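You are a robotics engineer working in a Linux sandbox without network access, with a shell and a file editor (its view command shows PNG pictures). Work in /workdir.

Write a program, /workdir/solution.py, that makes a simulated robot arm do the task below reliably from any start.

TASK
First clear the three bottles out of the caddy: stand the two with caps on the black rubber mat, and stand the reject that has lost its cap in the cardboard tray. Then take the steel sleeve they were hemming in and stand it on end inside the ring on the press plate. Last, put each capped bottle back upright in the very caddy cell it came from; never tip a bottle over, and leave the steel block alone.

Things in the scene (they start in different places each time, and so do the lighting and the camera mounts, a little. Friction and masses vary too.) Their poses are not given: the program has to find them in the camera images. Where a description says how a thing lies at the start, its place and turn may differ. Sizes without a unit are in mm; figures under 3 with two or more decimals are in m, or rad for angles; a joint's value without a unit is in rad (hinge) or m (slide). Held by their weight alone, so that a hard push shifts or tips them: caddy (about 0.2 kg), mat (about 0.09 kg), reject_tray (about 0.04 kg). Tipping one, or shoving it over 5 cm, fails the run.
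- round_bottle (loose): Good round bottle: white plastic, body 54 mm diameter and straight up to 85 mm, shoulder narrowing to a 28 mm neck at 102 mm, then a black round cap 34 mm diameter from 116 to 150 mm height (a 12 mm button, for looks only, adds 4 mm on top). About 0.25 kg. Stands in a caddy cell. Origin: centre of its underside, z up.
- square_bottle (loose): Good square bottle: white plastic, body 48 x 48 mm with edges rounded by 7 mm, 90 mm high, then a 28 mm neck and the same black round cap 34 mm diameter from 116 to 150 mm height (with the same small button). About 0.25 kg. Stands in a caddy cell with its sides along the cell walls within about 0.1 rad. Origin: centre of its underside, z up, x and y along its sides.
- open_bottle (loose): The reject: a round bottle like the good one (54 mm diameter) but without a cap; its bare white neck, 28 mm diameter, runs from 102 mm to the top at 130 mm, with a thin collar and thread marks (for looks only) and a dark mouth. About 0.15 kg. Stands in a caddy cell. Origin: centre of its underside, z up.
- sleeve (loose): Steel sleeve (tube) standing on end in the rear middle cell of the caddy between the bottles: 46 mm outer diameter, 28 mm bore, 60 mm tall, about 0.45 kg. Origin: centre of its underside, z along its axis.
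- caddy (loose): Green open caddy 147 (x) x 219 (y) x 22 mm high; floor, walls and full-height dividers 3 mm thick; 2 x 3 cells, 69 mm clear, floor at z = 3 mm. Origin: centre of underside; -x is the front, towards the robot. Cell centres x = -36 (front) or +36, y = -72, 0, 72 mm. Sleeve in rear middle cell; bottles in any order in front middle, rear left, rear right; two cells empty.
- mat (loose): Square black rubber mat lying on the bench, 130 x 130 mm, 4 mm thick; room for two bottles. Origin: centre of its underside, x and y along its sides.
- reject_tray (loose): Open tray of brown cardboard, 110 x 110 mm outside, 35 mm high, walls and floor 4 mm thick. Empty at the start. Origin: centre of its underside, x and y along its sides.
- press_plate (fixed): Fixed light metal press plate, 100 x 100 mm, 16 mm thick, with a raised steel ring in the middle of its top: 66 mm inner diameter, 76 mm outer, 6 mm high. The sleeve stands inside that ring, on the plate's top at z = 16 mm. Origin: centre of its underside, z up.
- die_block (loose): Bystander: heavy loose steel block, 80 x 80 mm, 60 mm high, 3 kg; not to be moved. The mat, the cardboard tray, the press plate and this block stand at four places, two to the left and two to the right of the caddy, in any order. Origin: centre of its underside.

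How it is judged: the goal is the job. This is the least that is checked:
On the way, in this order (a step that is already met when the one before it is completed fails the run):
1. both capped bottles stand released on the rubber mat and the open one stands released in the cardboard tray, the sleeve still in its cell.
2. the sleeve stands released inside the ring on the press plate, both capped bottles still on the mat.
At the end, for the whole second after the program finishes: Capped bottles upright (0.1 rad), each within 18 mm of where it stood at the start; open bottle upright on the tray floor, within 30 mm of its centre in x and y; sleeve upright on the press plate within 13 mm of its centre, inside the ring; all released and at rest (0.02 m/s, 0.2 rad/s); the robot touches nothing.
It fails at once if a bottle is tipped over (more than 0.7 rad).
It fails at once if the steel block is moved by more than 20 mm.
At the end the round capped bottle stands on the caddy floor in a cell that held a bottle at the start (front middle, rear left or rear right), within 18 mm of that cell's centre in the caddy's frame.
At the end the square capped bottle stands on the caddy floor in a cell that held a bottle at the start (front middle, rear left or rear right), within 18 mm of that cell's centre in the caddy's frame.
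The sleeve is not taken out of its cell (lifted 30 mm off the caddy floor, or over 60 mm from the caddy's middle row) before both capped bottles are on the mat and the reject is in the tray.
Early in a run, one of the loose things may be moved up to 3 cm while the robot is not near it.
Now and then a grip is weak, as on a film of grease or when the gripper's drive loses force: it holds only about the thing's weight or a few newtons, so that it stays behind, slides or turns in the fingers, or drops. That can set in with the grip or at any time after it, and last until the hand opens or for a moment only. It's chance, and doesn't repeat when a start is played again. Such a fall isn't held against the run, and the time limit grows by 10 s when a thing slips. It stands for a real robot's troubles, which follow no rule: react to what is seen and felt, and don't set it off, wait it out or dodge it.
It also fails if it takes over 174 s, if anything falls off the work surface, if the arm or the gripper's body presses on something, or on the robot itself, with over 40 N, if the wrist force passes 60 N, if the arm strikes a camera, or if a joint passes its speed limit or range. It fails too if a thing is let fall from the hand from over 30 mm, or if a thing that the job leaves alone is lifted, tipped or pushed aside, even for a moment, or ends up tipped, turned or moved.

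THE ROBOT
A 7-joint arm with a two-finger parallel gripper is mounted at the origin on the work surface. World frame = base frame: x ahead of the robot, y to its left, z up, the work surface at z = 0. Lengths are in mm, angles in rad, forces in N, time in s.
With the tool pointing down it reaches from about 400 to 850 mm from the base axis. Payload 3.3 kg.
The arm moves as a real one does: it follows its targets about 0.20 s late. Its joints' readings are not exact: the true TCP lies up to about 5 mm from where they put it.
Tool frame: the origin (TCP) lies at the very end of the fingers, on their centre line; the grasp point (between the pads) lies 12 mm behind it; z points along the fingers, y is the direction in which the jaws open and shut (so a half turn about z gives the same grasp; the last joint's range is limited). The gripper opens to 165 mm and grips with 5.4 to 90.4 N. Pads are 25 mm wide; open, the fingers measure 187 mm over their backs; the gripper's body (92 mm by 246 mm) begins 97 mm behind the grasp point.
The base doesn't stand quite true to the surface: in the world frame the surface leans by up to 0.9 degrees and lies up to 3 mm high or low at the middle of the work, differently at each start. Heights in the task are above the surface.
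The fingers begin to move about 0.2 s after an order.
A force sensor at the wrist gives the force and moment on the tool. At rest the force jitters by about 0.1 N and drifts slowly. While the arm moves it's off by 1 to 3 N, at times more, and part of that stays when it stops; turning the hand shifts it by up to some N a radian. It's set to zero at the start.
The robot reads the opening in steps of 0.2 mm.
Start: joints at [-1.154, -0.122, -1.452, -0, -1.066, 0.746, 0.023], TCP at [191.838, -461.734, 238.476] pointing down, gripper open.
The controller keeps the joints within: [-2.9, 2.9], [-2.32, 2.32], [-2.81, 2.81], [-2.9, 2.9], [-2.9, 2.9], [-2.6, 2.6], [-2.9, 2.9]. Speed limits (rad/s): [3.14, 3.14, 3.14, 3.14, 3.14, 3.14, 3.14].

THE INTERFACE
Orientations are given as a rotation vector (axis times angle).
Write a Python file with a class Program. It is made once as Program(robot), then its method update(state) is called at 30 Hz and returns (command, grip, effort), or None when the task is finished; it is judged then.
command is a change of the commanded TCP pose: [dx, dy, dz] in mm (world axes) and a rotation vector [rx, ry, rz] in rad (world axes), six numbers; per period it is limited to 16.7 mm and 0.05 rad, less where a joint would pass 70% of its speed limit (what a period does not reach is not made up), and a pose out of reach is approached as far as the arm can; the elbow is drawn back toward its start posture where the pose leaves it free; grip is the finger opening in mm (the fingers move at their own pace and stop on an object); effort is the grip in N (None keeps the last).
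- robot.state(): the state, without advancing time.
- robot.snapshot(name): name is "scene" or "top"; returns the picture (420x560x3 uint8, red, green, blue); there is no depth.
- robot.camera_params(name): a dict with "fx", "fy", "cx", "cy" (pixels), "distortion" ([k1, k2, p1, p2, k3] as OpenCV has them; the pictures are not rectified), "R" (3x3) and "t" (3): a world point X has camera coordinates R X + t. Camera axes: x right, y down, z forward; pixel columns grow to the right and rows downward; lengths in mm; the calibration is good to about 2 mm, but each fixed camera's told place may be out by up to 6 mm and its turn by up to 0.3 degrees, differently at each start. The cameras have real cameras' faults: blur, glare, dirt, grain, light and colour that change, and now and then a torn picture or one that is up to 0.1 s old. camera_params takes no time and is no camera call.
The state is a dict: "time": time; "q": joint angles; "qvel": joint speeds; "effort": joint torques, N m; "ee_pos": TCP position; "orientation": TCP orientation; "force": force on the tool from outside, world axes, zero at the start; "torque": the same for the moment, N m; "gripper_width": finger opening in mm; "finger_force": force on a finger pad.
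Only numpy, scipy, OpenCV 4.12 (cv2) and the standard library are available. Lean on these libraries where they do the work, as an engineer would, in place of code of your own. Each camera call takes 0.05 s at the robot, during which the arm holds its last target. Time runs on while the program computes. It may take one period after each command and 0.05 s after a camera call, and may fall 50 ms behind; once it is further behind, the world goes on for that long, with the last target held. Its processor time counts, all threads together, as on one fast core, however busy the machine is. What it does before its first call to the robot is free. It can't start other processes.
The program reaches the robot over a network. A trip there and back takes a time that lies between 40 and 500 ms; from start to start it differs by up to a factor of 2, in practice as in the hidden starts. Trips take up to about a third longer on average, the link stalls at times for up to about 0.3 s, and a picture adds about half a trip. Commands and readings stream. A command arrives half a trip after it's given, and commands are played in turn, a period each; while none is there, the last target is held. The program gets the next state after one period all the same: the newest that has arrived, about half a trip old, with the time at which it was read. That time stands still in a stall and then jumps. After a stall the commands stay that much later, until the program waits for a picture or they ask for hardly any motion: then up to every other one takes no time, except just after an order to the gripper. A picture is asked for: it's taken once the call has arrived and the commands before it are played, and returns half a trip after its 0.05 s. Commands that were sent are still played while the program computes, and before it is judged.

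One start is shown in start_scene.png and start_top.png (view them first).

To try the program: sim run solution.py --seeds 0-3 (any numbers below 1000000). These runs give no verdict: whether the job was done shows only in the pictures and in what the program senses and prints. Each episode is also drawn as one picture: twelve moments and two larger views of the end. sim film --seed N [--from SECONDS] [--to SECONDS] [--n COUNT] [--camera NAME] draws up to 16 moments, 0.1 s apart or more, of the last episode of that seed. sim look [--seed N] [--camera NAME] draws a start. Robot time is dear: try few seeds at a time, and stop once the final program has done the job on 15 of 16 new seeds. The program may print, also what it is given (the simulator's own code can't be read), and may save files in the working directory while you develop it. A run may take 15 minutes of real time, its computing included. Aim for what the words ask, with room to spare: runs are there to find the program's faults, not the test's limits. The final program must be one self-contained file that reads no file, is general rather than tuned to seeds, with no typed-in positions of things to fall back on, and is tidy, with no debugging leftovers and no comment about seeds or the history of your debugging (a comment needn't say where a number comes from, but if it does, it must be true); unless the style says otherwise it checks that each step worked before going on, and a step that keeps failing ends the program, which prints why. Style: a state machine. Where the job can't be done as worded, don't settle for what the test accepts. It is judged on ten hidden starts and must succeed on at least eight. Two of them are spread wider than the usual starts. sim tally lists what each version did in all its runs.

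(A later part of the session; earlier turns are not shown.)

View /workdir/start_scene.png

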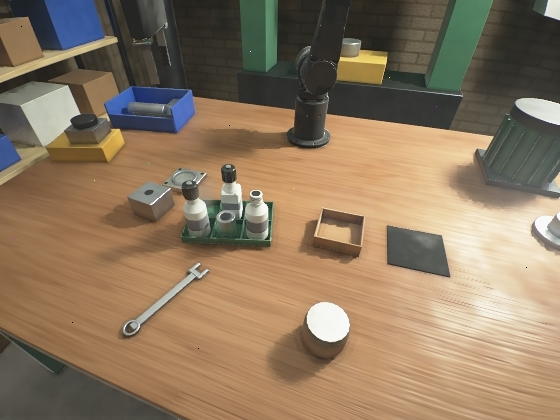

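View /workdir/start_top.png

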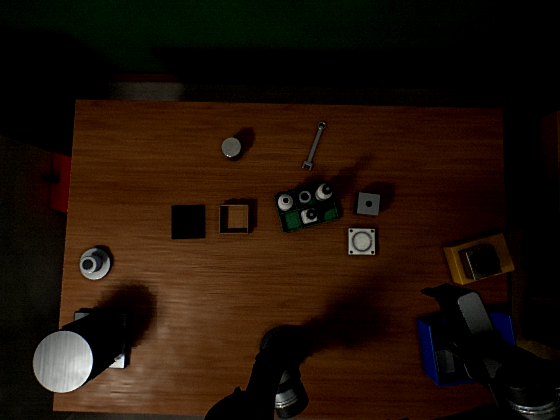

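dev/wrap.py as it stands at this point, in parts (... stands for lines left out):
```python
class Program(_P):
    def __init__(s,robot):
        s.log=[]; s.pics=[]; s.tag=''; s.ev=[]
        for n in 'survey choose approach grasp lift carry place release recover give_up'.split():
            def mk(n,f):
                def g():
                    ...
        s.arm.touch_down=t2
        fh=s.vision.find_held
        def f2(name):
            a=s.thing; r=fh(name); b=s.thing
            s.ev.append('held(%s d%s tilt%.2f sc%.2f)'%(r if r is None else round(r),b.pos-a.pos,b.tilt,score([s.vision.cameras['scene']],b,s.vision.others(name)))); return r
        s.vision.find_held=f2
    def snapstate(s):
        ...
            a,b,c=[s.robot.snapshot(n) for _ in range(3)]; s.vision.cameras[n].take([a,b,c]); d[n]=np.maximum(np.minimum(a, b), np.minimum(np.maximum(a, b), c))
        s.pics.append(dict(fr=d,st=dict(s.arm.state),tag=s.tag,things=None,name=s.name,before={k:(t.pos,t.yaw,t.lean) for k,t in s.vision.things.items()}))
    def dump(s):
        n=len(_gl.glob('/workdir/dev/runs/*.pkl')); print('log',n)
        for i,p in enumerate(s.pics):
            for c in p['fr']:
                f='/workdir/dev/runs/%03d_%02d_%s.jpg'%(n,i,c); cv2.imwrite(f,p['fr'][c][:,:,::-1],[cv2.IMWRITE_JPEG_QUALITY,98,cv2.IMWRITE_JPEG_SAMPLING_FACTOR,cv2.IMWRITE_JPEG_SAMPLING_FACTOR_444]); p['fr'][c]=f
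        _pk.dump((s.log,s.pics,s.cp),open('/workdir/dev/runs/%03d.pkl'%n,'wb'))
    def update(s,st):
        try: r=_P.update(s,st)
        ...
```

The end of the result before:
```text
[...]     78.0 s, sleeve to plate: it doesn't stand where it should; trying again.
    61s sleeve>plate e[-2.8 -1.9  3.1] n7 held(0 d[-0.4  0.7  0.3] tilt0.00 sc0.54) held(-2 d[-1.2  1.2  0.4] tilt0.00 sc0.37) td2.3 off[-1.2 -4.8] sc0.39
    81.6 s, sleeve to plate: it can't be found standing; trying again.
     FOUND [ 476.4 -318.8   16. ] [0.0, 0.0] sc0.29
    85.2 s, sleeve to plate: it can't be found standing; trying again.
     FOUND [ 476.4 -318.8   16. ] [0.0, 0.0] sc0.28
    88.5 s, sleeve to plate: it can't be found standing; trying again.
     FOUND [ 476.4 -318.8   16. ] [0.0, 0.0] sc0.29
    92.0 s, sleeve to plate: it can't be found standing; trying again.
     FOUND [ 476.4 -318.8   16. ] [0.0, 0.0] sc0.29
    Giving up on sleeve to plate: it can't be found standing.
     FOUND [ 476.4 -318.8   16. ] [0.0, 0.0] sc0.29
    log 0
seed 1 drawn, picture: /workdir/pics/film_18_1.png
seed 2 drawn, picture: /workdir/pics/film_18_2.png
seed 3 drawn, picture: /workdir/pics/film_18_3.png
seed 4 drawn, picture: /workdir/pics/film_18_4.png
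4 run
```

```bash
cd /workdir; cat > dev/rv.py <<'E'
import sys,pickle; sys.path[:0]=['dev','.']
from solution import *
np.set_printoptions(precision=2,suppress=True,linewidth=200)
def load(n): return pickle.load(open('dev/runs/%03d.pkl'%n,'rb'))
def restore(p,cp,key='things'):
    v=Vision(cp); v.set_rig(p['rig'])
    for c,f in p['fr'].items(): v.cameras[c].take([cv2.imread(f)[:,:,::-1]]*3)
    v.things={k:Thing(SHAPES[k],*t) for k,t in p[key].items()}
    if p['arm']: v.arm=[Thing(hand_shape(p['st']['gripper_width']),*p['arm'][0]),Thing(FOREARM,*p['arm'][1])]
    v.sightings=p['sight']; v.clutter=p['clutter']
    return v
def crop(v,name,cam='scene',half=(40,48),k=4,label='',draw=True,extra=[]):
    c=v.cameras[cam]; t=v.things[name]
    u=c.project(t.point(0,0,t.shape.height*.6)).astype(int); x0,y0=u-half
    im=np.pad(c.picture,((100,100),(100,100),(0,0)))[y0+100:y0+100+2*half[1],x0+100:x0+100+2*half[0],::-1]
    im=(255*(im.clip(0)/max(np.percentile(im,99.5),1)).clip(0,1)**.8).astype(np.uint8)
    im=cv2.resize(im,None,fx=k,fy=k,interpolation=cv2.INTER_CUBIC)
    for n,t in (list(v.things.items())+[('hand',h) for h in v.arm[:1]]+[('x',e) for e in extra] if draw else []):
        e=t.visible_edges(c.eye,v.others(n) if n not in('hand','x') else [])
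        if len(e):
            for q in (c.outline(t,e)[0]-(x0,y0)+.5)*k-.5: cv2.circle(im,tuple(q.round().astype(int)),1 if n==name else 0,(0,0,255) if n==name else (0,255,0) if n=='hand' else (255,0,0) if n=='x' else (0,255,255),-1)
    cv2.putText(im,label,(2,14),0,.45,(255,255,0),1)
    return im
def sheet(ims,n=6,path='dev/z.png'):
    ims=ims+[ims[0]*0]*(-len(ims)%n); cv2.imwrite(path,np.vstack([np.hstack(ims[i:i+n]) for i in range(0,len(ims),n)]))
if __name__=='__main__':
    ims=[]
    for a in sys.argv[1:]:
        n,pat=a.split('/'); log,pics,cp=load(int(n))
        for i,p in enumerate(pics):
            import re
            if p['name'] and re.search(pat,p['tag']):
                v=restore(p,cp)
                for c in p['fr']:
                    if c=='top' and 'reco' not in p['tag']: continue
                    ims.append(crop(v,p['name'],c,label='%s #%d %s %.0fs %.2f'%(n,i,p['tag'],p['st']['time'],score([v.cameras[c]],v.things[p['name']],v.others(p['name'])))))
    sheet(ims[:30])
E
python3 - <<'E'
import sys; sys.path[:0]=['dev','.']
from rv import *
ims=[]
for n in range(4):
    log,pics,cp=load(n)
    for tag in('rele:sl','rele:op','carr:sq'):
        p=[p for p in pics if p['tag']==tag][0]; v=restore(p,cp)
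        hh=(20,24) if 'sl' in tag else (40,48)
        for d in (0,1): ims.append(crop(v,p['name'],half=hh,k=160//hh[0],draw=d,label=str(n)))
sheet(ims)
E
```

View /workdir/dev/z.png

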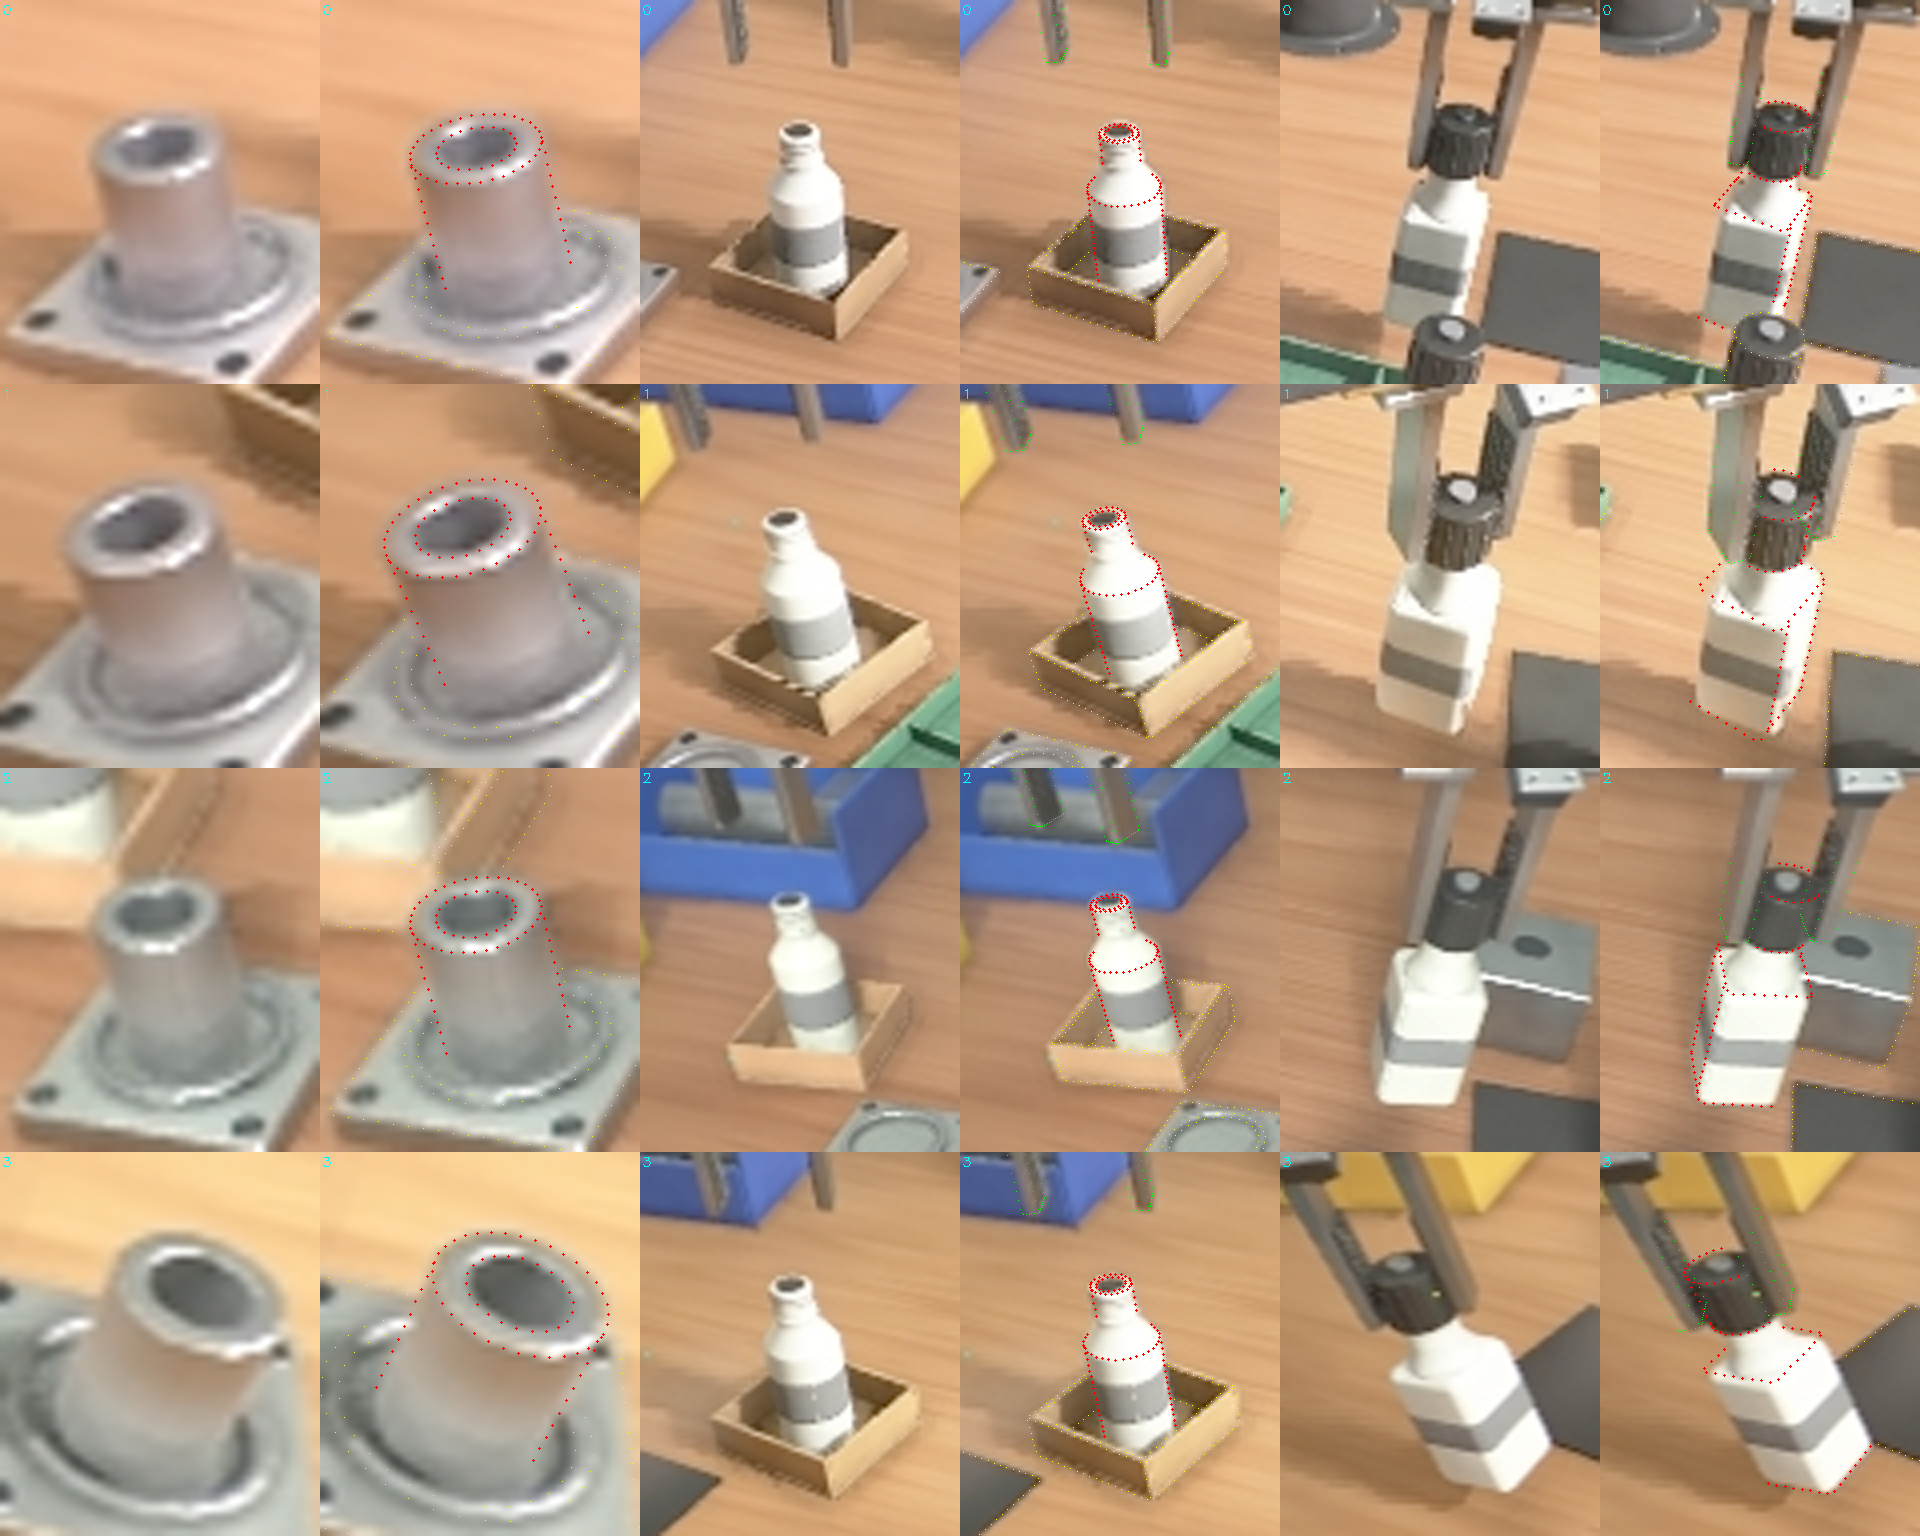

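```bash
cd /workdir; python3 - <<'E'
import sys; sys.path[:0]=['dev','.']
from rv import *
from plot import plot
res={k:[] for k in BOTTLES}
for n in range(4):
    log,pics,cp=load(n)
    for p in pics:
        if p['tag'][:4] in('carr','rele') and p['name'] in BOTTLES:
            v=restore(p,cp); t=v.things[p['name']]; c=v.cameras['scene']
            d=t.local(c.eye)*(1,1,0); d=unit(d)
            f=27*d if t.shape.round else 24*np.eye(3)[np.abs(d).argmax()]*np.sign(d)
            z=np.arange(10,80,.5); P=np.array([t.point(*(f+UP*h)) for h in z])
            I=sample(c.picture,c.project(P)[None])[0].mean(1); g=np.gradient(I)
            res[p['name']].append((z[g.argmin()],z[g.argmax()]))
for k in res: print(k,np.median(res[k],0),np.array(res[k]).T)
log,pics,cp=load(3)
log=[l for l in log if 73<l[0]['time']<104]
g=lambda k:np.array([l[0][k] for l in log]); t=g('time'); p=np.array([l[1] for l in log])
plot(t,[('F',g('force').clip(-8,8)),('T',g('torque')),('w',g('gripper_width').clip(40,50)),('ff',g('finger_force')),('z',np.c_[g('ee_pos')[:,2],p[:,2]])],[l[2] for l in log],'dev/p.png')
ims=[]
for n in (0,2):
    log,pics,cp=load(n)
    for p in [p for p in pics if p['tag']=='reco:sl'][:2]:
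        v=restore(p,cp)
        for c in v.cameras: ims.append(crop(v,'sleeve',c,(20,24),8,draw=0))
sheet(ims,4)
E
```

View /workdir/dev/p.png

View /workdir/dev/z.png

```text
round [28.75 63.5 ] [[28.5 29.  27.5 27.5 29.5 29.  29.  29.  29.  29.5 28.5 28.  27.  27. ]
 [61.5 62.5 62.  63.5 64.  64.  64.  63.5 63.  11.  65.  64.  63.  63.5]]
square [35.5  56.75] [[35.  36.  35.5 34.5 34.5 34.5 33.  36.5 36.  36.  36.  35.5 33.5 36.5]
 [57.5 56.  58.  57.  57.  55.5 57.5 57.  56.5 54.5 57.  56.  56.5 55.5]]
open [29.5 64. ] [[28.  29.  28.  29.5 30.  33.  29.5 29.5]
 [64.  66.5 63.5 62.  64.  66.5 64.  63.5]]
```

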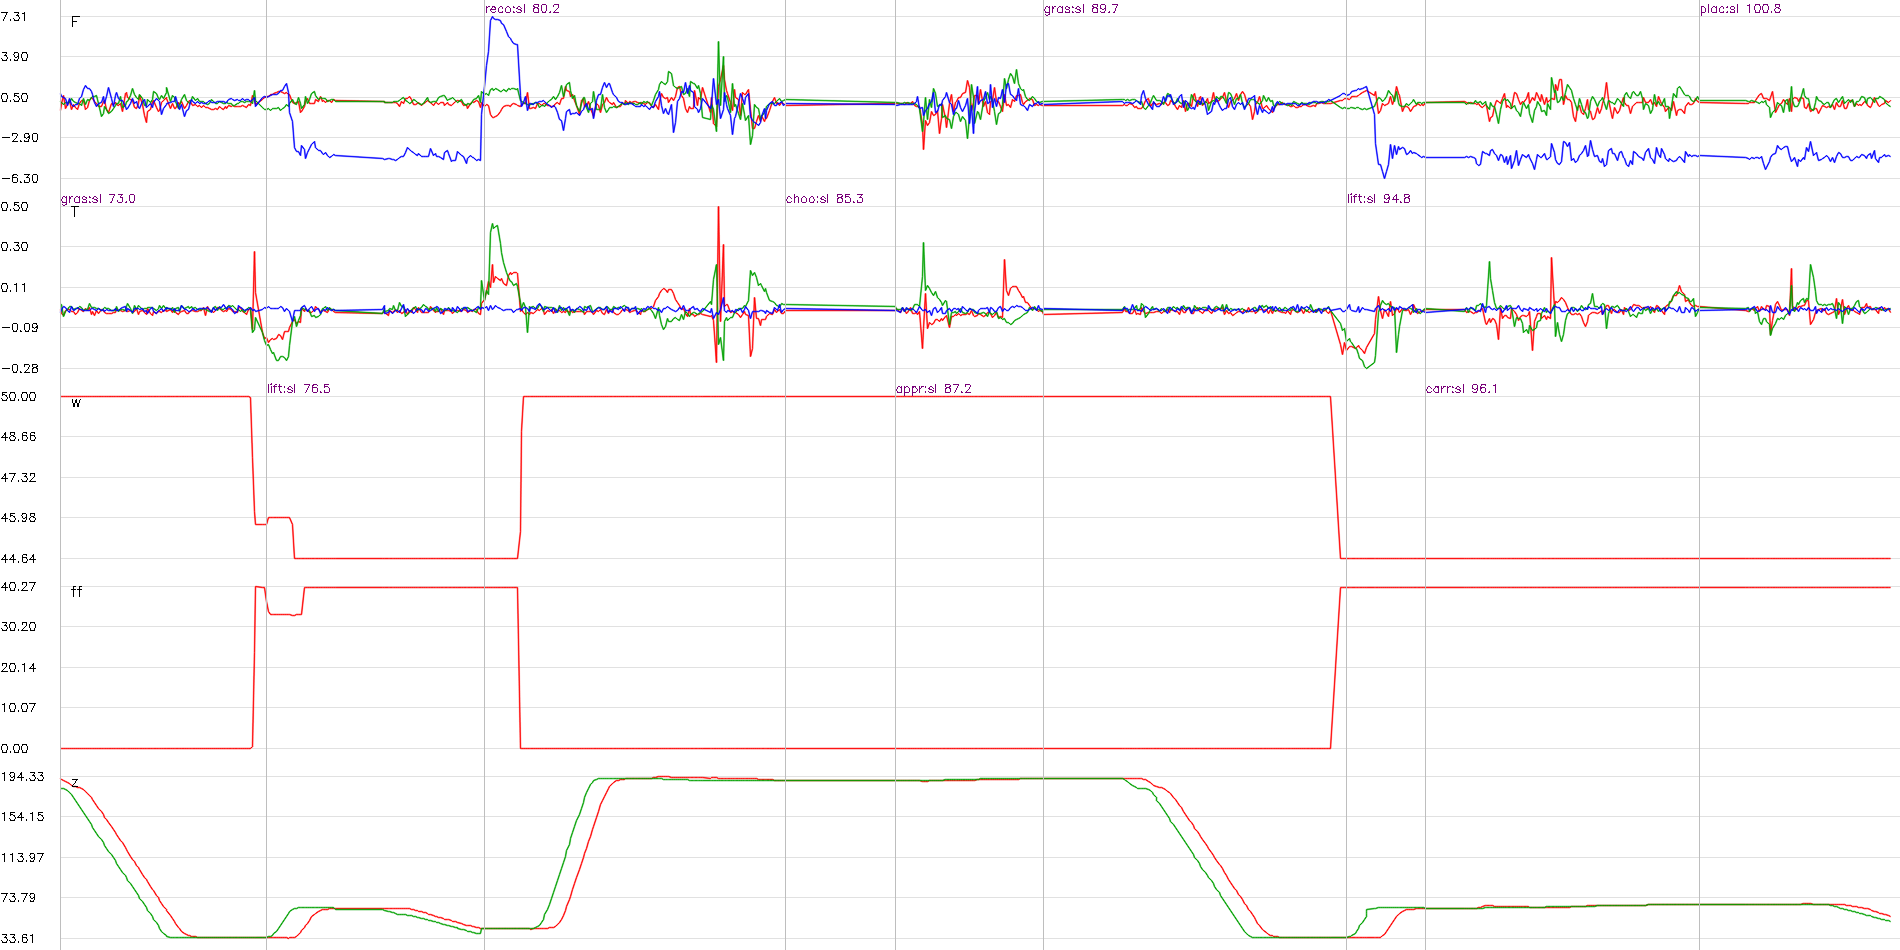

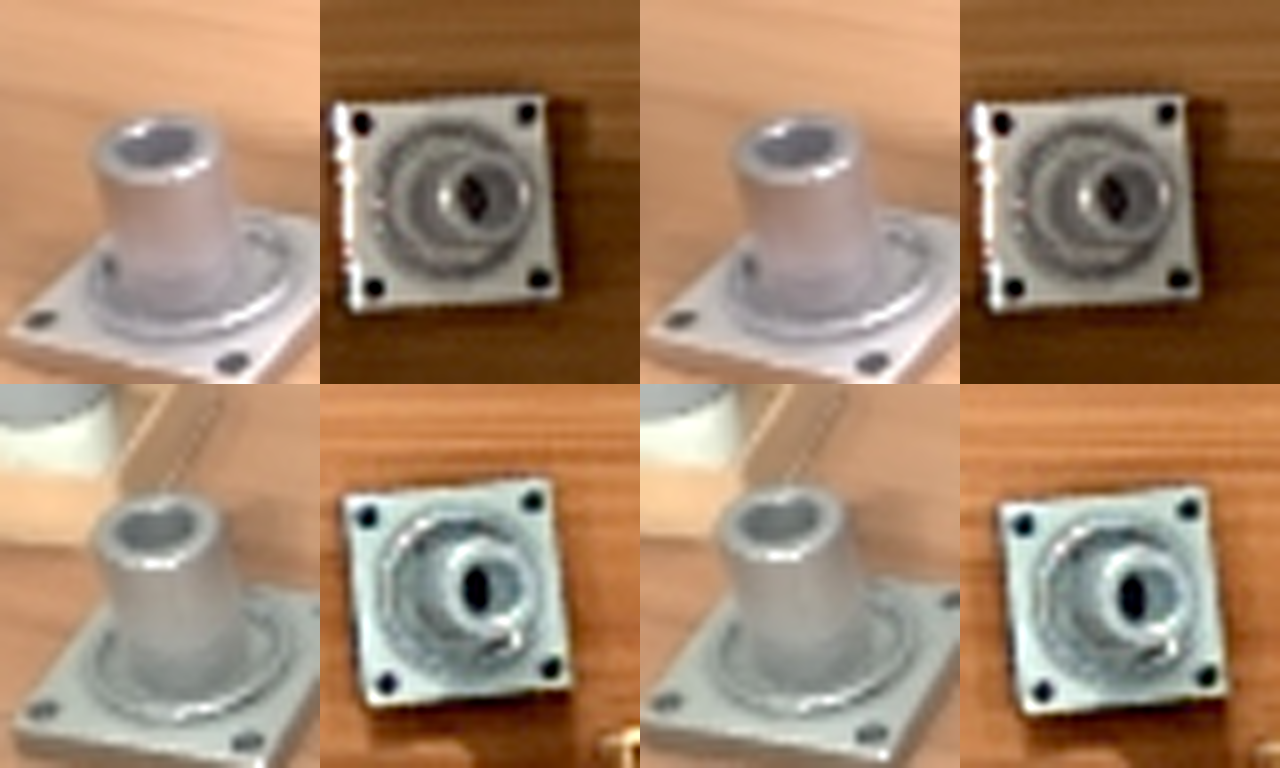

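```bash
cd /workdir; python3 - <<'E'
s=open('solution.py').read()
def cut(s,a,b,new=''):
    i=s.index(a); j=s.index(b,i); return s[:i]+new+s[j:]
def rep(a,b,n=1):
    global s
    assert s.count(a)>=1,a
    s=s.replace(a,b)
s=cut(s,'    flanks: tuple','    round: bool','''    flanks: tuple = ()          # rounded uprights, whose outline depends on the view: (half width, radius, z0, z1)
''')
s=cut(s,'CAP_EDGES =','\n\n\ndef hand_shape','''CAP_EDGES = [circle(17, 150, 4), circle(17, 116, 4)]
ROUND_EDGES = [circle(27, z) for z in (0, 29, 64)] + [circle(27, 85, 10)]      # foot, label and shoulder
ROUND_BODY = [cylinder(27, 0, 85), cylinder(21, 85, 93), cylinder(14, 93, 116)]
SQUARE_EDGES = [line(rot_z(a) @ (24, -18, z), rot_z(a) @ (24, 18, z), step) for a in np.arange(4) * np.pi / 2
                for z, step in ((0, 5), (35.5, 5), (57, 5), (88, 9))]          # foot, label and shoulder
SHAPES = {
    "caddy": Shape((73.5, 109.5), 22,
                   np.vstack([rectangle(73.5, 109.5, 22), rectangle(73.5, 109.5, 0), posts(73.5, 109.5, 0, 22)]),
                   walls(73.5, 109.5, 3, 22) + [box(1.5, 109.5, 0, 22), box(73.5, 1.5, 0, 22, y=36),
                                                box(73.5, 1.5, 0, 22, y=-36)]),
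    "mat": Shape((65, 65), 4, rectangle(65, 65, 3), []),
    "tray": Shape((55, 55), 35,
                  np.vstack([rectangle(55, 55, 35), rectangle(51, 51, 35), rectangle(55, 55, 0),
                             rectangle(51, 51, 4), posts(55, 55, 0, 35)]),
                  walls(55, 55, 4, 35)),
    "plate": Shape((50, 50), 22, np.vstack([rectangle(50, 50, 16), circle(38, 20, 7), circle(33, 20, 7)]),
                   [box(50, 50, 0, 16)]),
    "block": Shape((40, 40), 60, np.vstack([rectangle(40, 40, 60), rectangle(40, 40, 0), posts(40, 40, 0, 60)]),
                   [box(40, 40, 0, 60)]),
    "sleeve": Shape((23, 23), 60, np.vstack([circle(23, 60, 4), circle(14, 60, 2.5)]),
                    [cylinder(23, 0, 60)], ((23, 23, 30, 60),), True),
    "round": Shape((27, 27), 154, np.vstack(CAP_EDGES + ROUND_EDGES), ROUND_BODY + [cylinder(17, 116, 150)],
                   ((27, 27, 0, 85), (17, 17, 116, 150)), True),
    "open": Shape((27, 27), 130, np.vstack([circle(14, 130, 4), circle(10, 130, 3)] + ROUND_EDGES),
                  ROUND_BODY + [cylinder(14, 116, 130)], ((27, 27, 0, 85), (14, 14, 104, 130)), True),
    "square": Shape((24, 24), 154, np.vstack(CAP_EDGES + SQUARE_EDGES),
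                    [box(24, 18, 0, 88), box(18, 24, 0, 88), cylinder(14, 88, 116), cylinder(17, 116, 150)],
                    ((24, 7, 0, 86), (17, 17, 116, 150))),
}''')
s=cut(s,'    def visible_edges','\n\n# ---------------------------------------------------------------- vision','''    def visible_edges(self, camera, others):
        """The edge samples, in the thing's own frame, that the camera can see."""
        edges = [self.shape.edges]
        towards = unit(self.local(camera.eye))
        side = unit(np.array([-towards[1], towards[0]]))
        step = 4 / max(np.linalg.norm(towards[:2]), 0.05)
        for half, radius, z0, z1 in self.shape.flanks:
            limb = (half - radius) * np.sign(side) + radius * side
            edges += [line((*xy, z0), (*xy, z1), step) for xy in (limb, -limb)]
        edges = np.vstack(edges)
        points = self.pos + edges[:, :3] @ self.rot.T
        hidden = self.hides(points, camera.eye, -0.4) | ~camera.in_frame(points)
        for other in others:
            hidden |= other.hides(points, camera.eye, 2.0)
        return edges[~hidden]
''')
s=s.replace('visible_edges(camera.eye,','visible_edges(camera,')
rep('''    def take(self, frames):''','''    def in_frame(self, points):
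        pixels = self.project(points)
        return ((pixels > 4) & (pixels < np.subtract(self.picture.shape[1::-1], 5))).all(axis=-1)

    def take(self, frames):''')
s=cut(s,'    def track(self','    def sight_fingers','''    def track(self, name, cameras, needed=False):
        """Follow a standing thing that may have shifted; a needed one is measured anew. Returns whether it is seen."""
        thing, others = self.things[name], self.others(name)
        cameras = [camera for camera in cameras if len(thing.visible_edges(camera, others))
                   > 0.25 * len(thing.visible_edges(camera, []))]
        here = score(cameras, thing, others)
        if not cameras or (here > 0.45 and not needed):
            return bool(cameras)
        found = search(cameras, thing, others, disc(36, 3.0), 0.2)
        for start in (found, thing):
            clear = self.showing(name, cameras, start)
            if not clear:
                continue
            found = refine(clear, start, others)
            if np.linalg.norm(found.pos - thing.pos) < 4:
                self.things[name] = found if needed else thing
                return True
            if score(cameras, found, others) > max(here + 0.06, 0 if needed else 0.38):
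                self.shift(name, found)
                return True
        return bool(self.showing(name, cameras))

    def shift(self, name, pose):
        """Note a thing's new pose; what stands in the caddy goes along with it."""
        old = self.things[name]
        if name == "caddy":
            for key in GRIPS:
                content = self.things[key]
                if old.distance(content.pos) < 0 and content.pos[2] < 10:
                    self.things[key] = Thing(content.shape, pose.point(*old.local(content.pos)),
                                             content.yaw + pose.yaw - old.yaw, content.lean)
        self.things[name] = pose

    def find_fallen(self, name, near):
        """Look for a thing that got away near a place; it may have come to lean on something."""
        cameras, others, shape = list(self.cameras.values()), self.others(name), SHAPES[name]

        def best_place(lean):
            thing = Thing(shape, near * (1, 1, 0) + UP * shape.half[0] * np.linalg.norm(lean),
                          self.things[name].yaw, lean)
            shifts = disc(110, 4.0 if lean.any() else 2.5)
            shifts[:, 2] = self.floor_under(thing.pos + shifts)
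            for key in (GRIPS.keys() | {"block"}) - {name}:
                shifts = shifts[self.things[key].distance(thing.pos + shifts) > 15]
            return search(cameras, thing, self.arm, shifts)

        def fitted(thing, ways):
            thing = search(cameras, thing, others, disc(4), np.pi / 4)
            return refine(cameras, refine(cameras, thing, others, ways), others, ways)

        def support(thing):
            return score(cameras, thing, others)

        thing = fitted(best_place(np.zeros(2)), SLIDE_AND_TURN)
        if support(thing) < 0.5:
            leans = [tilt * rot_z(a)[:2, 0] for tilt in (0.15, 0.35) for a in np.arange(8) * np.pi / 4]
            starts = sorted(map(best_place, leans), key=support)[-3:]
            leaning = max((fitted(start, np.vstack([SLIDE_AND_TURN, RISE, LEAN])) for start in starts), key=support)
            if support(leaning) > support(thing) + 0.08:
                thing = leaning
        if max(score([camera], thing, others) for camera in cameras) < SEEN + 0.08:
            return False
        self.things[name] = thing
        return True

    def find_held(self, name):
        """Measure how a held thing lies, as it may have slid or swung between the pads."""
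        cameras, others, expected = [self.cameras["scene"]], self.others(name), self.things[name]
        hand = self.arm[0]
        level, rising = cameras[0].across(expected.pos)
        shifts = np.array([a * level + z * UP for a in np.arange(-6, 7, 1.5) for z in np.arange(-30, 10, 1.5)])

        def swung(angle):
            turn, pivot = Rotation.from_rotvec(angle * hand.rot[:, 1]).as_matrix(), hand.point(0, 0, 12)
            start = Thing.from_pose(expected.shape, pivot + turn @ (expected.pos - pivot), turn @ expected.rot)
            return search(cameras, start, others, shifts)

        def support(thing):
            return score(cameras, thing, others)

        # One camera can't tell height from distance: a small mismatch is shared between them, a large one is a slide.
        thing = swung(0)
        if abs(thing.pos[2] - expected.pos[2]) > 5:
            thing = refine(cameras, thing, others, shifting([level, UP]))
        else:
            thing = refine(cameras, expected.moved(*level[:2] * (level @ (thing.pos - expected.pos))), others,
                           shifting([level, rising]))
        if support(thing) < 0.4:
            leaning = max(map(swung, (-0.5, -0.4, -0.3, -0.2, -0.1, 0.1, 0.2, 0.3, 0.4, 0.5)), key=support)
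            if support(leaning) > support(thing) + 0.1:
                thing = leaning
        if support(thing) > SEEN:
            self.things[name] = thing

''')
rep('''        return max([0] + [z for name, z in FLOORS.items() if self.things[name].distance(pos) < 0])''',
'''        return np.max([z * (self.things[name].distance(pos) < 0) for name, z in FLOORS.items()], axis=0)''')

# ---- state machine
s=cut(s,'    def run(self):','    def retry','''    def run(self):
        state = self.survey
        while state:
            try:
                state = yield from state()
            except Trouble as trouble:
                state = self.retry(self.check if self.in_hand and self.arm.is_holding() else self.recover, str(trouble))

''')
s=cut(s,'        front_first = sorted','    def grasp(self)','''        front_first = sorted(BOTTLES, key=self.cells.get)
        cleared = [(name, "tray" if name == "open" else "mat") for name in front_first]
        returned = [(name, "caddy") for name in reversed(front_first) if name != "open"]
        self.stages = [cleared, cleared + [("sleeve", "plate")], [("open", "tray"), ("sleeve", "plate")] + returned]
        return self.choose

    def choose(self):
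        """Take up the first move of the present stage that isn't seen to be done."""
        yield self.arm.step()
        while self.stages:
            for self.name, self.station in self.stages[0]:
                if not self.is_placed(self.name, self.station):
                    return self.approach
            self.stages.pop(0)
        print(f"Job done in {self.arm.state['time']:.1f} s.")
        return None

    def approach(self):
        """Hover over the thing, and measure both it and the fingers."""
        self.arm.opening = GRIPS[self.name][0] + FINGER_ROOM
        yield from self.travel(self.grip_pose())
        self.look(("scene", "top"), fingers=True)
        seen = self.vision.track(self.name, self.vision.cameras.values(), needed=True)
        if not seen and not self.just_found:
            return self.retry(self.recover, "it isn't seen where it was")
        self.just_found = False
        return self.grasp

''')
s=cut(s,'        self.arm.held_width = width\n','    # ---- where things are','''        hand = self.hand()
        self.in_hand = hand.local(thing.pos) * (1, 0, 1), hand.rot.T @ thing.rot
        self.taken_from = thing
        return self.lift

    def lift(self):
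        """Raise the thing to the height at which it can leave."""
        yield from self.raise_to(self.leg_height(self.outer_leg()))
        yield from self.arm.settle()
        self.onward = self.carry
        return self.check

    def check(self):
        """See that the thing is still well held. If not, and there is room below it, grip it anew."""
        yield from self.arm.settle(0)
        self.measure_held()
        slide = -self.in_hand[0][2] - GRIPS[self.name][1]
        if (slide > MAX_SLIDE or self.thing.tilt > UPRIGHT or not self.arm.is_firm()) and self.has_room_below():
            return self.retry(self.set_down, f"the grip is poor (slid {slide:.0f} mm, leans {self.thing.tilt:.2f})")
        return self.onward

    def carry(self):
        """Carry the thing to just short of the station."""
        leg = self.outer_leg()
        self.onward = self.place
        if len(leg) < 4:
            return self.place
        yield from self.carry_along(leg)
        return self.check

    def place(self):
        """Carry the thing over its spot and lower it by feel."""
        yield from self.carry_along(self.route())
        floor = FLOORS[self.station]
        if (yield from self.lower_to(floor)) > 9:
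            yield from self.arm.settle()
            self.measure_held()
            if self.thing.pos[2] > floor + 7:
                return self.retry(self.place, "it came down on a rim")
        return self.release

    def release(self):
        """Let go, rise, and see that the thing stands where it should."""
        yield from self.let_go()
        self.look(("scene",), fingers=True)
        seen = self.vision.track(self.name, [self.vision.cameras["scene"]], needed=True)
        if not seen or not self.is_placed(self.name, self.station):
            return self.retry(self.recover, "it isn't seen to stand where it should")
        return self.choose

    def set_down(self):
        """Stand a poorly held thing where it is."""
        yield from self.stand_upright()
        yield from self.lower_to(self.vision.floor_under(self.held().pos))
        yield from self.let_go()
        return self.approach

    def recover(self):
        """Draw the arm out of the cameras' way and find the thing again."""
        yield from self.let_go()
        near = self.thing.pos
        side = bearing(near) + (0.7 if bearing(near) < -0.3 else -0.7)
        yield from self.travel(Thing(None, rot_z(side) @ (450, 0, 0), np.pi + side))
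        self.look(("scene", "top"))
        if not self.vision.find_fallen(self.name, near):
            return self.retry(self.recover, "it can't be found standing")
        self.just_found = True
        # A sleeve that has landed on the ring looks much like one inside it, so it is always placed anew.
        return self.approach if self.name == "sleeve" and self.fell else self.choose

    def give_up(self):
        """Set down whatever is held and draw the hand clear."""
        if self.in_hand and self.arm.is_holding():
            self.arm.held_width = None
            yield from self.lower_to(0)
        if self.name:
            yield from self.let_go()
        return None

''')
rep('''        self.tries = Counter()
''','''        self.taken_from = None              # its pose before it was lifted
        self.onward = None                  # the state that follows a check
        self.fell = False                   # the thing last left the fingers by itself
        self.just_found = False             # it was located with the arm out of the way, and not touched since
        self.tries = Counter()
''')
rep('''    def route(self):''','''    def has_room_below(self):
        """Whether the held thing is over bare bench, or over the flat spot that it was taken from."""
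        thing = self.thing
        if np.linalg.norm(thing.pos[:2] - self.taken_from.pos[:2]) < 6:
            return self.taken_from.tilt < UPRIGHT
        return all(other.distance(thing.pos) > footprint_radius(thing) + 4 for other in self.obstacles())

    def route(self):''')
s=cut(s,'    def check_held','    # ---- moving','''    def measure_held(self):
        """Look at the held thing and note how it lies in the hand. If it is hidden, the last measure stands."""
        self.vision.things[self.name] = self.held()
        self.look(("scene",))
        self.vision.find_held(self.name)
        hand = self.hand()
        self.in_hand = hand.local(self.thing.pos), hand.rot.T @ self.thing.rot

''')
s=s[:s.index('    def carry_along')]+'''    def raise_to(self, height):
        """Raise the held thing's underside to at least that height, and right it."""
        rise = height - self.held().pos[2]
        if rise > 2:
            yield from self.move([self.hand().pos + rise * UP], guard=2 * BUMP_FORCE)
        if self.held().tilt > UPRIGHT:
            yield from self.arm.settle()
            yield from self.stand_upright()

    def stand_upright(self):
        """Turn the held thing upright about its foot."""
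        thing = self.held()
        if thing.tilt > UPRIGHT:
            rot = rot_z(thing.yaw) @ self.in_hand[1].T
            yield from self.move([thing.pos - rot @ self.in_hand[0]], rot)
            yield from self.arm.settle()

    def carry_along(self, route):
        """Carry the held thing upright along a route, turning it to the goal's yaw."""
        height, yaw, goal = self.leg_height(route), self.held().yaw, self.goal()
        yield from self.raise_to(height)
        rots = [rot_z(yaw + turn) @ self.in_hand[1].T for turn in np.linspace(0, wrap(goal.yaw - yaw), len(route))]
        points = [np.append(xy, height) - rot @ self.in_hand[0] for xy, rot in zip(route, rots)]
        yield from self.move(points[1:], rots[-1], CARRY_SPEED)
        yield from self.arm.settle()

    def lower_to(self, floor):
        """Lower the held thing by feel. Returns how far above the floor's height it touched."""
        expected = self.arm.pos[2] - (self.held().pos[2] - floor)
        reached = yield from self.arm.touch_down(expected - 9)
        yield from self.arm.wait(0.2)
        return reached - expected

    def let_go(self):
        """Open the fingers and rise to the travel height; the thing is taken to stand below where it was held."""
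        if self.in_hand:
            thing = self.held()
            self.vision.things[self.name] = Thing(
                thing.shape, np.append(thing.pos[:2], self.vision.floor_under(thing.pos)), thing.yaw)
            self.in_hand, self.fell = None, not self.arm.is_holding()
        yield from self.arm.open(GRIPS[self.name][0] + FINGER_ROOM)
        yield from self.arm.follow([self.arm.pos + UP * max(TRAVEL_HEIGHT - self.hand().pos[2], 0)],
                                   speed=2 * APPROACH_SPEED, guard=np.inf)
        yield from self.arm.settle()
'''
rep('''        if self.held_width and self.state["gripper_width"] < self.held_width - 4:
''','''        if self.held_width and not self.is_holding():
''')
rep('''    def step(self, shift''','''    def is_holding(self):
        return bool(self.held_width) and self.state["gripper_width"] > self.held_width - 4

    def is_firm(self):
        return min(state["finger_force"] for state in self.recent) > 0.7 * GRIP_EFFORT

    def step(self, shift''')
rep('''            if min(state["finger_force"] for state in self.recent) > 0.7 * GRIP_EFFORT:
                return abs(self.state["gripper_width"] - width) < 3
        return False''','''            if self.is_firm():
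                self.held_width = width if abs(self.state["gripper_width"] - width) < 3 else None
                break
        return self.is_holding()''')
rep('''    def settle(self):''','''    def settle(self, least=0.25):''')
rep('self.wait(0.25)','self.wait(least)')
rep('''        self.held_width = None
        self.opening = opening''','''        self.opening, self.held_width = opening, None''')
rep('''TOUCH_FORCE =''','''FINGER_ROOM = 32            # how much wider than a thing the fingers open
MAX_SLIDE = 7               # of a thing in the fingers, before it is gripped anew
TOUCH_FORCE =''')
rep('''            self.arm.held_width = None
            yield from self.lower_to(0)''','''            self.arm.held_width = None      # a slip is no longer reacted to
            yield from self.lower_to(0)''')
open('solution.py','w').write(s)

w=open('dev/wrap.py').read()
w=w.replace("lift carry place release recover","lift check carry place release set_down recover")
w=w.replace("a=s.thing; r=fh(name); b=s.thing","a=s.thing; fh(name); b=s.thing").replace("'held(%s d%s tilt%.2f sc%.2f)'%(r if r is None else round(r),","'held(%s t%.2f s%.2f)'%(")
w=w.replace("        n=len(_gl.glob","""        import os,time
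        W=[(l[0]['time'],l[0]['finger_force'],l[2]) for i,l in enumerate(s.log) if l[2][:4] in('lift','chec','carr','plac') and l[0]['finger_force']<38]
        if W: print('SAG',len(W),W[0],W[-1],min(w[1] for w in W))
        print('first',s.vision.sightings[0][2] if s.vision.sightings else None)
        n=len(_gl.glob""").replace("; print('log',n)","\n        while True:\n            try: os.close(os.open('/workdir/dev/runs/%03d.pkl'%n,os.O_CREAT|os.O_EXCL)); break\n            except FileExistsError: n+=1\n        print('log',n)")
open('dev/wrap.py','w').write(w)
E
sed -i 's/visible_edges(c.eye,/visible_edges(c,/' dev/tv.py dev/rv.py
cat > dev/replay.py <<'E'
import sys; sys.path[:0]=['dev','.']
from rv import *
import time
for n in map(int,sys.argv[1:]):
    log,pics,cp=load(n); o=''
    for p in pics:
        k=p['tag'][:4]; name=p['name']
        if k not in('rele','reco','carr','lift','chec','appr'): continue
        v=restore(p,cp); a=v.things[name]; cs=[v.cameras[c] for c in p['fr']]; t0=time.process_time()
        if k in('rele','appr'): r=v.track(name,cs,True)
        elif k=='reco': r=v.find_fallen(name,a.pos+(30,20,0))
        else: r=v.find_held(name)
        b=v.things[name]
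        o+='%s %s %s %s t%.2f d%.1f|'%(p['tag'],'!!' if r is False else '','/'.join('%.2f'%score([c],b,v.others(name)) for c in cs),'(%.1fs)'%(time.process_time()-t0) if k=='reco' else '',b.tilt,np.linalg.norm(b.pos-a.pos))+('\n' if k in('rele','reco') else ' ')
    print(n); print(o)
E
export OMP_NUM_THREADS=1 OPENBLAS_NUM_THREADS=1; python3 dev/replay.py 0 1 2 3; M=solution python3 dev/tv.py | grep caddy
```

```text
0
appr:sq  0.56/0.00  t0.00 d0.8| lift:sq  0.47  t0.00 d0.3| carr:sq  0.45  t0.00 d0.3| rele:sq  0.53  t0.00 d0.4|
appr:op  0.57/0.00  t0.00 d0.2| lift:op  0.61  t0.00 d0.1| carr:op  0.55  t0.00 d0.2| rele:op  0.42  t0.00 d3.3|
reco:op  0.35/0.57 (2.0s) t0.00 d0.5|
appr:ro  0.49/0.00  t0.00 d0.8| lift:ro  0.53  t0.00 d0.3| carr:ro  0.55  t0.00 d0.4| rele:ro  0.56  t0.00 d0.3|
appr:sl  0.63/0.00  t0.00 d0.0| lift:sl  0.57  t0.00 d0.4| carr:sl  0.43  t0.00 d0.4| rele:sl  0.46  t0.00 d0.2|
reco:sl  0.45/0.19 (1.1s) t0.00 d0.8|
reco:sl  0.44/0.19 (1.2s) t0.00 d0.7|
reco:sl  0.44/0.19 (1.2s) t0.00 d0.6|
reco:sl  0.45/0.19 (1.3s) t0.00 d0.7|
reco:sl  0.44/0.19 (1.2s) t0.00 d0.6|

1
appr:ro  0.52/0.00  t0.00 d0.4| lift:ro  0.49  t0.00 d0.5| carr:ro  0.54  t0.00 d0.6| rele:ro  0.62  t0.00 d0.3|
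appr:sq  0.49/0.00  t0.00 d0.7| lift:sq  0.43  t0.00 d1.4| carr:sq  0.36  t0.00 d0.5| rele:sq  0.51  t0.00 d1.1|
appr:op  0.54/0.00  t0.00 d0.4| lift:op  0.51  t0.00 d0.0| carr:op  0.53  t0.00 d0.1| rele:op  0.43  t0.00 d1.2|
reco:op  0.44/0.51 (2.0s) t0.00 d0.4|
appr:sl  0.61/0.00  t0.00 d0.1| lift:sl  0.58  t0.00 d0.2| carr:sl  0.51  t0.00 d0.6| rele:sl  0.52  t0.00 d0.2|
appr:sq  0.52/0.00  t0.00 d0.3| lift:sq  0.55  t0.00 d0.2| carr:sq  0.47  t0.00 d3.0| rele:sq  0.52  t0.00 d0.4|
appr:ro  0.62/0.00  t0.00 d0.4| lift:ro  0.55  t0.00 d0.4| carr:ro  0.51  t0.00 d0.3| rele:ro  0.55  t0.00 d0.6|

2
appr:ro  0.60/0.00  t0.00 d0.1| lift:ro  0.60  t0.00 d0.1| carr:ro  0.60  t0.00 d0.1| rele:ro  0.64  t0.00 d0.1|
appr:sq  0.61/0.00  t0.00 d0.1| lift:sq  0.70  t0.00 d0.2| carr:sq  0.56  t0.00 d0.9| rele:sq  0.59  t0.00 d0.3|
appr:op  0.64/0.00  t0.00 d0.1| lift:op  0.64  t0.00 d0.1| carr:op  0.57  t0.00 d0.1| rele:op  0.44  t0.00 d0.0|
appr:sl  0.69/0.00  t0.00 d0.1| lift:sl  0.17  t0.00 d0.0| carr:sl  0.51  t0.00 d0.7| rele:sl  0.49  t0.00 d0.1|
reco:sl  0.37/0.41 (1.2s) t0.00 d4.2|
reco:sl  0.45/0.31 (1.1s) t0.00 d13.4|
appr:sl  0.42/0.00  t0.21 d5.1| lift:sl  0.62  t0.20 d0.2| rele:sl  0.45  t0.00 d0.1|
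reco:sl  0.32/0.42 (1.0s) t0.00 d4.3|
appr:sq  0.59/0.00  t0.00 d0.3| lift:sq  0.59  t0.00 d0.4| carr:sq  0.66  t0.00 d0.3| rele:sq  0.58  t0.00 d0.2|
appr:ro  0.64/0.00  t0.00 d0.1| lift:ro  0.63  t0.00 d0.1| carr:ro  0.61  t0.00 d0.1| rele:ro  0.63  t0.00 d0.2|

3
appr:op  0.56/0.00  t0.00 d0.2| lift:op  0.57  t0.00 d0.1| carr:op  0.57  t0.00 d0.1| rele:op  0.43  t0.00 d0.5|
reco:op  0.42/0.54 (2.1s) t0.00 d1.2|
appr:sq  0.53/0.00  t0.00 d0.8| lift:sq  0.55  t0.00 d0.3| carr:sq  0.53  t0.00 d0.3| rele:sq  0.56  t0.00 d1.2|
appr:ro  0.58/0.00  t0.00 d0.1| lift:ro  0.61  t0.00 d0.3| carr:ro  0.50  t0.00 d0.1| rele:ro  0.57  t0.00 d0.2|
appr:sl  0.73/0.00  t0.00 d0.1| lift:sl  0.75  t0.00 d0.2| reco:sl  0.75/0.66 (0.2s) t0.00 d0.1|
appr:sl  0.76/0.00  t0.00 d0.1| lift:sl  0.73  t0.00 d0.2| carr:sl  0.39  t0.00 d1.5| rele:sl  0.60  t0.00 d0.1|
appr:ro  0.57/0.00  t0.00 d0.2| lift:ro  0.53  t0.00 d0.1| carr:ro  0.53  t0.00 d0.4| rele:ro  0.60  t0.00 d0.1|
appr:sq  0.56/0.45  t0.00 d0.9| lift:sq  0.55  t0.00 d0.6| carr:sq  0.42  t0.00 d0.5| rele:sq  0.58  t0.00 d0.5|

    caddy 0.55/0.46 [-2.   2.4] round 0.59/0.44 [-0.8 -0.7] square 0.59/0.45 [ 0.2 -0.7] open 0.62/0.45 [-0.4  0.3] sleeve 0.68/0.71 [ 0.4 -0.3] mat 0.78/0.81 [ 1.3 -0.4] tray 0.53/0.40 [-1.  -2.7] plate 0.46/0.49 [ 2.5 -2.4] block 0.55/0.56 [-0.4  1.2]
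    caddy 0.47/0.55 [-1.5  0.7] round 0.45/0.58 [-1.4 -1.2] square 0.54/0.56 [-0.2 -0.7] open 0.49/0.61 [-1.5 -1.9] sleeve 0.56/0.70 [0.7 0.1] mat 0.74/0.80 [1.6 0.4] tray 0.48/0.45 [-0.8  2.3] plate 0.43/0.52 [1.7 3. ] block 0.44/0.52 [ 1.4 -0.8]
    caddy 0.64/0.51 [1.8 0.5] round 0.56/0.57 [-0.9  0. ] square 0.53/0.54 [-1.8 -0.8] open 0.56/0.54 [-1.7 -0.6] sleeve 0.66/0.69 [-0.8 -0.3] mat 0.76/0.79 [0.5 1.1] tray 0.59/0.45 [ 0.3 -0.3] plate 0.52/0.59 [0.  0.5] block 0.56/0.49 [-0.9 -0.2]
    caddy 0.59/0.56 [ 0.2 -0. ] round 0.50/0.60 [0.  1.1] square 0.55/0.58 [-1.3  1.2] open 0.58/0.55 [-0.3 -1.7] sleeve 0.55/0.71 [ 0.5 -0.2] mat 0.79/0.81 [-0.9  0. ] tray 0.63/0.42 [-0.7 -1.1] plate 0.44/0.53 [ 1.2 -2.6] block 0.55/0.47 [-0.6 -0.1]
    caddy 0.58/0.51 [1.  0.8] round 0.52/0.66 [-1.7 -0.5] square 0.50/0.54 [-2.  -1.1] open 0.54/0.58 [-0.6 -0.5] sleeve 0.53/0.71 [0.2 0.6] mat 0.80/0.80 [0.1 0.3] tray 0.51/0.46 [ 0.3 -0.5] plate 0.46/0.53 [0.5 1.1] block 0.53/0.54 [ 1.2 -1.3]
    caddy 0.48/0.52 [0.5 0.2] round 0.47/0.62 [-0.7  0.2] square 0.55/0.53 [-2.1 -0.2] open 0.55/0.58 [-0.8 -0.6] sleeve 0.73/0.68 [ 0. -1.] mat 0.72/0.81 [ 1.9 -0.5] tray 0.42/0.46 [-0.6  1.9] plate 0.37/0.57 [1.1 0.7] block 0.42/0.47 [-0.1 -0.2]
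    caddy 0.53/0.50 [-0.2 -0.4] round 0.54/0.70 [-0.7 -0.5] square 0.49/0.60 [-1.  -2.4] open 0.43/0.62 [-0.1 -2.1] sleeve 0.65/0.71 [1.  0.3] mat 0.71/0.80 [1.8 0.5] tray 0.46/0.53 [-0.9  1. ] plate 0.50/0.51 [-0.1  1.6] block 0.57/0.53 [-0.2  1.1]
    caddy 0.57/0.56 [-1.   0.3] round 0.57/0.70 [-1.4 -0.5] square 0.51/0.57 [-0.  -1.8] open 0.57/0.58 [0.2 0.1] sleeve 0.59/0.71 [0.6 0.3] mat 0.78/0.80 [ 0.4 -0.2] tray 0.52/0.50 [-0.6  0.4] plate 0.49/0.59 [1.  0.9] block 0.50/0.59 [0.3 0.8]
    caddy 0.52/0.35 [ 0.5 -0.8] round 0.51/0.68 [-1.9 -0.8] square 0.50/0.60 [-1.1  0. ] open 0.50/0.56 [-0.4 -0.8] sleeve 0.42/0.72 [ 1.3 -0.2] mat 0.78/0.76 [1.1 1. ] tray 0.50/0.40 [-1.3  1.1] plate 0.46/0.56 [2.1 0.1] block 0.52/0.57 [-0.8 -0.1]
    caddy 0.55/0.46 [0.7 0.3] round 0.56/0.68 [-0.5 -1. ] square 0.57/0.58 [-2.2  0.3] open 0.47/0.58 [-1.3 -0.2] sleeve 0.65/0.66 [ 0.  -0.4] mat 0.79/0.79 [ 0.7 -0.1] tray 0.52/0.55 [-0.1  0.7] plate 0.53/0.34 [0.2 0.2] block 0.58/0.50 [ 0.2 -1.1]
    caddy 0.54/0.53 [0.1 1.3] round 0.61/0.55 [-1.1  0.1] square 0.54/0.53 [-1.  -1.8] open 0.62/0.51 [1. 0.] sleeve 0.63/0.71 [-0.2  0.8] mat 0.79/0.81 [0.5 0. ] tray 0.56/0.47 [-0.3  1. ] plate 0.44/0.47 [1.5 0. ] block 0.54/0.56 [-1.6 -0.8]
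    caddy 0.49/0.56 [-1.2  1.6] round 0.53/0.62 [-1.6 -1.5] square 0.59/0.65 [-0.5 -0.4] open 0.54/0.63 [-1.4 -0.9] sleeve 0.63/0.62 [-0.2 -0.2] mat 0.78/0.81 [0.5 0.5] tray 0.51/0.51 [ 0.8 -0.6] plate 0.53/0.26 [0.8 0.5] block 0.60/0.31 [0.1 1. ]
```

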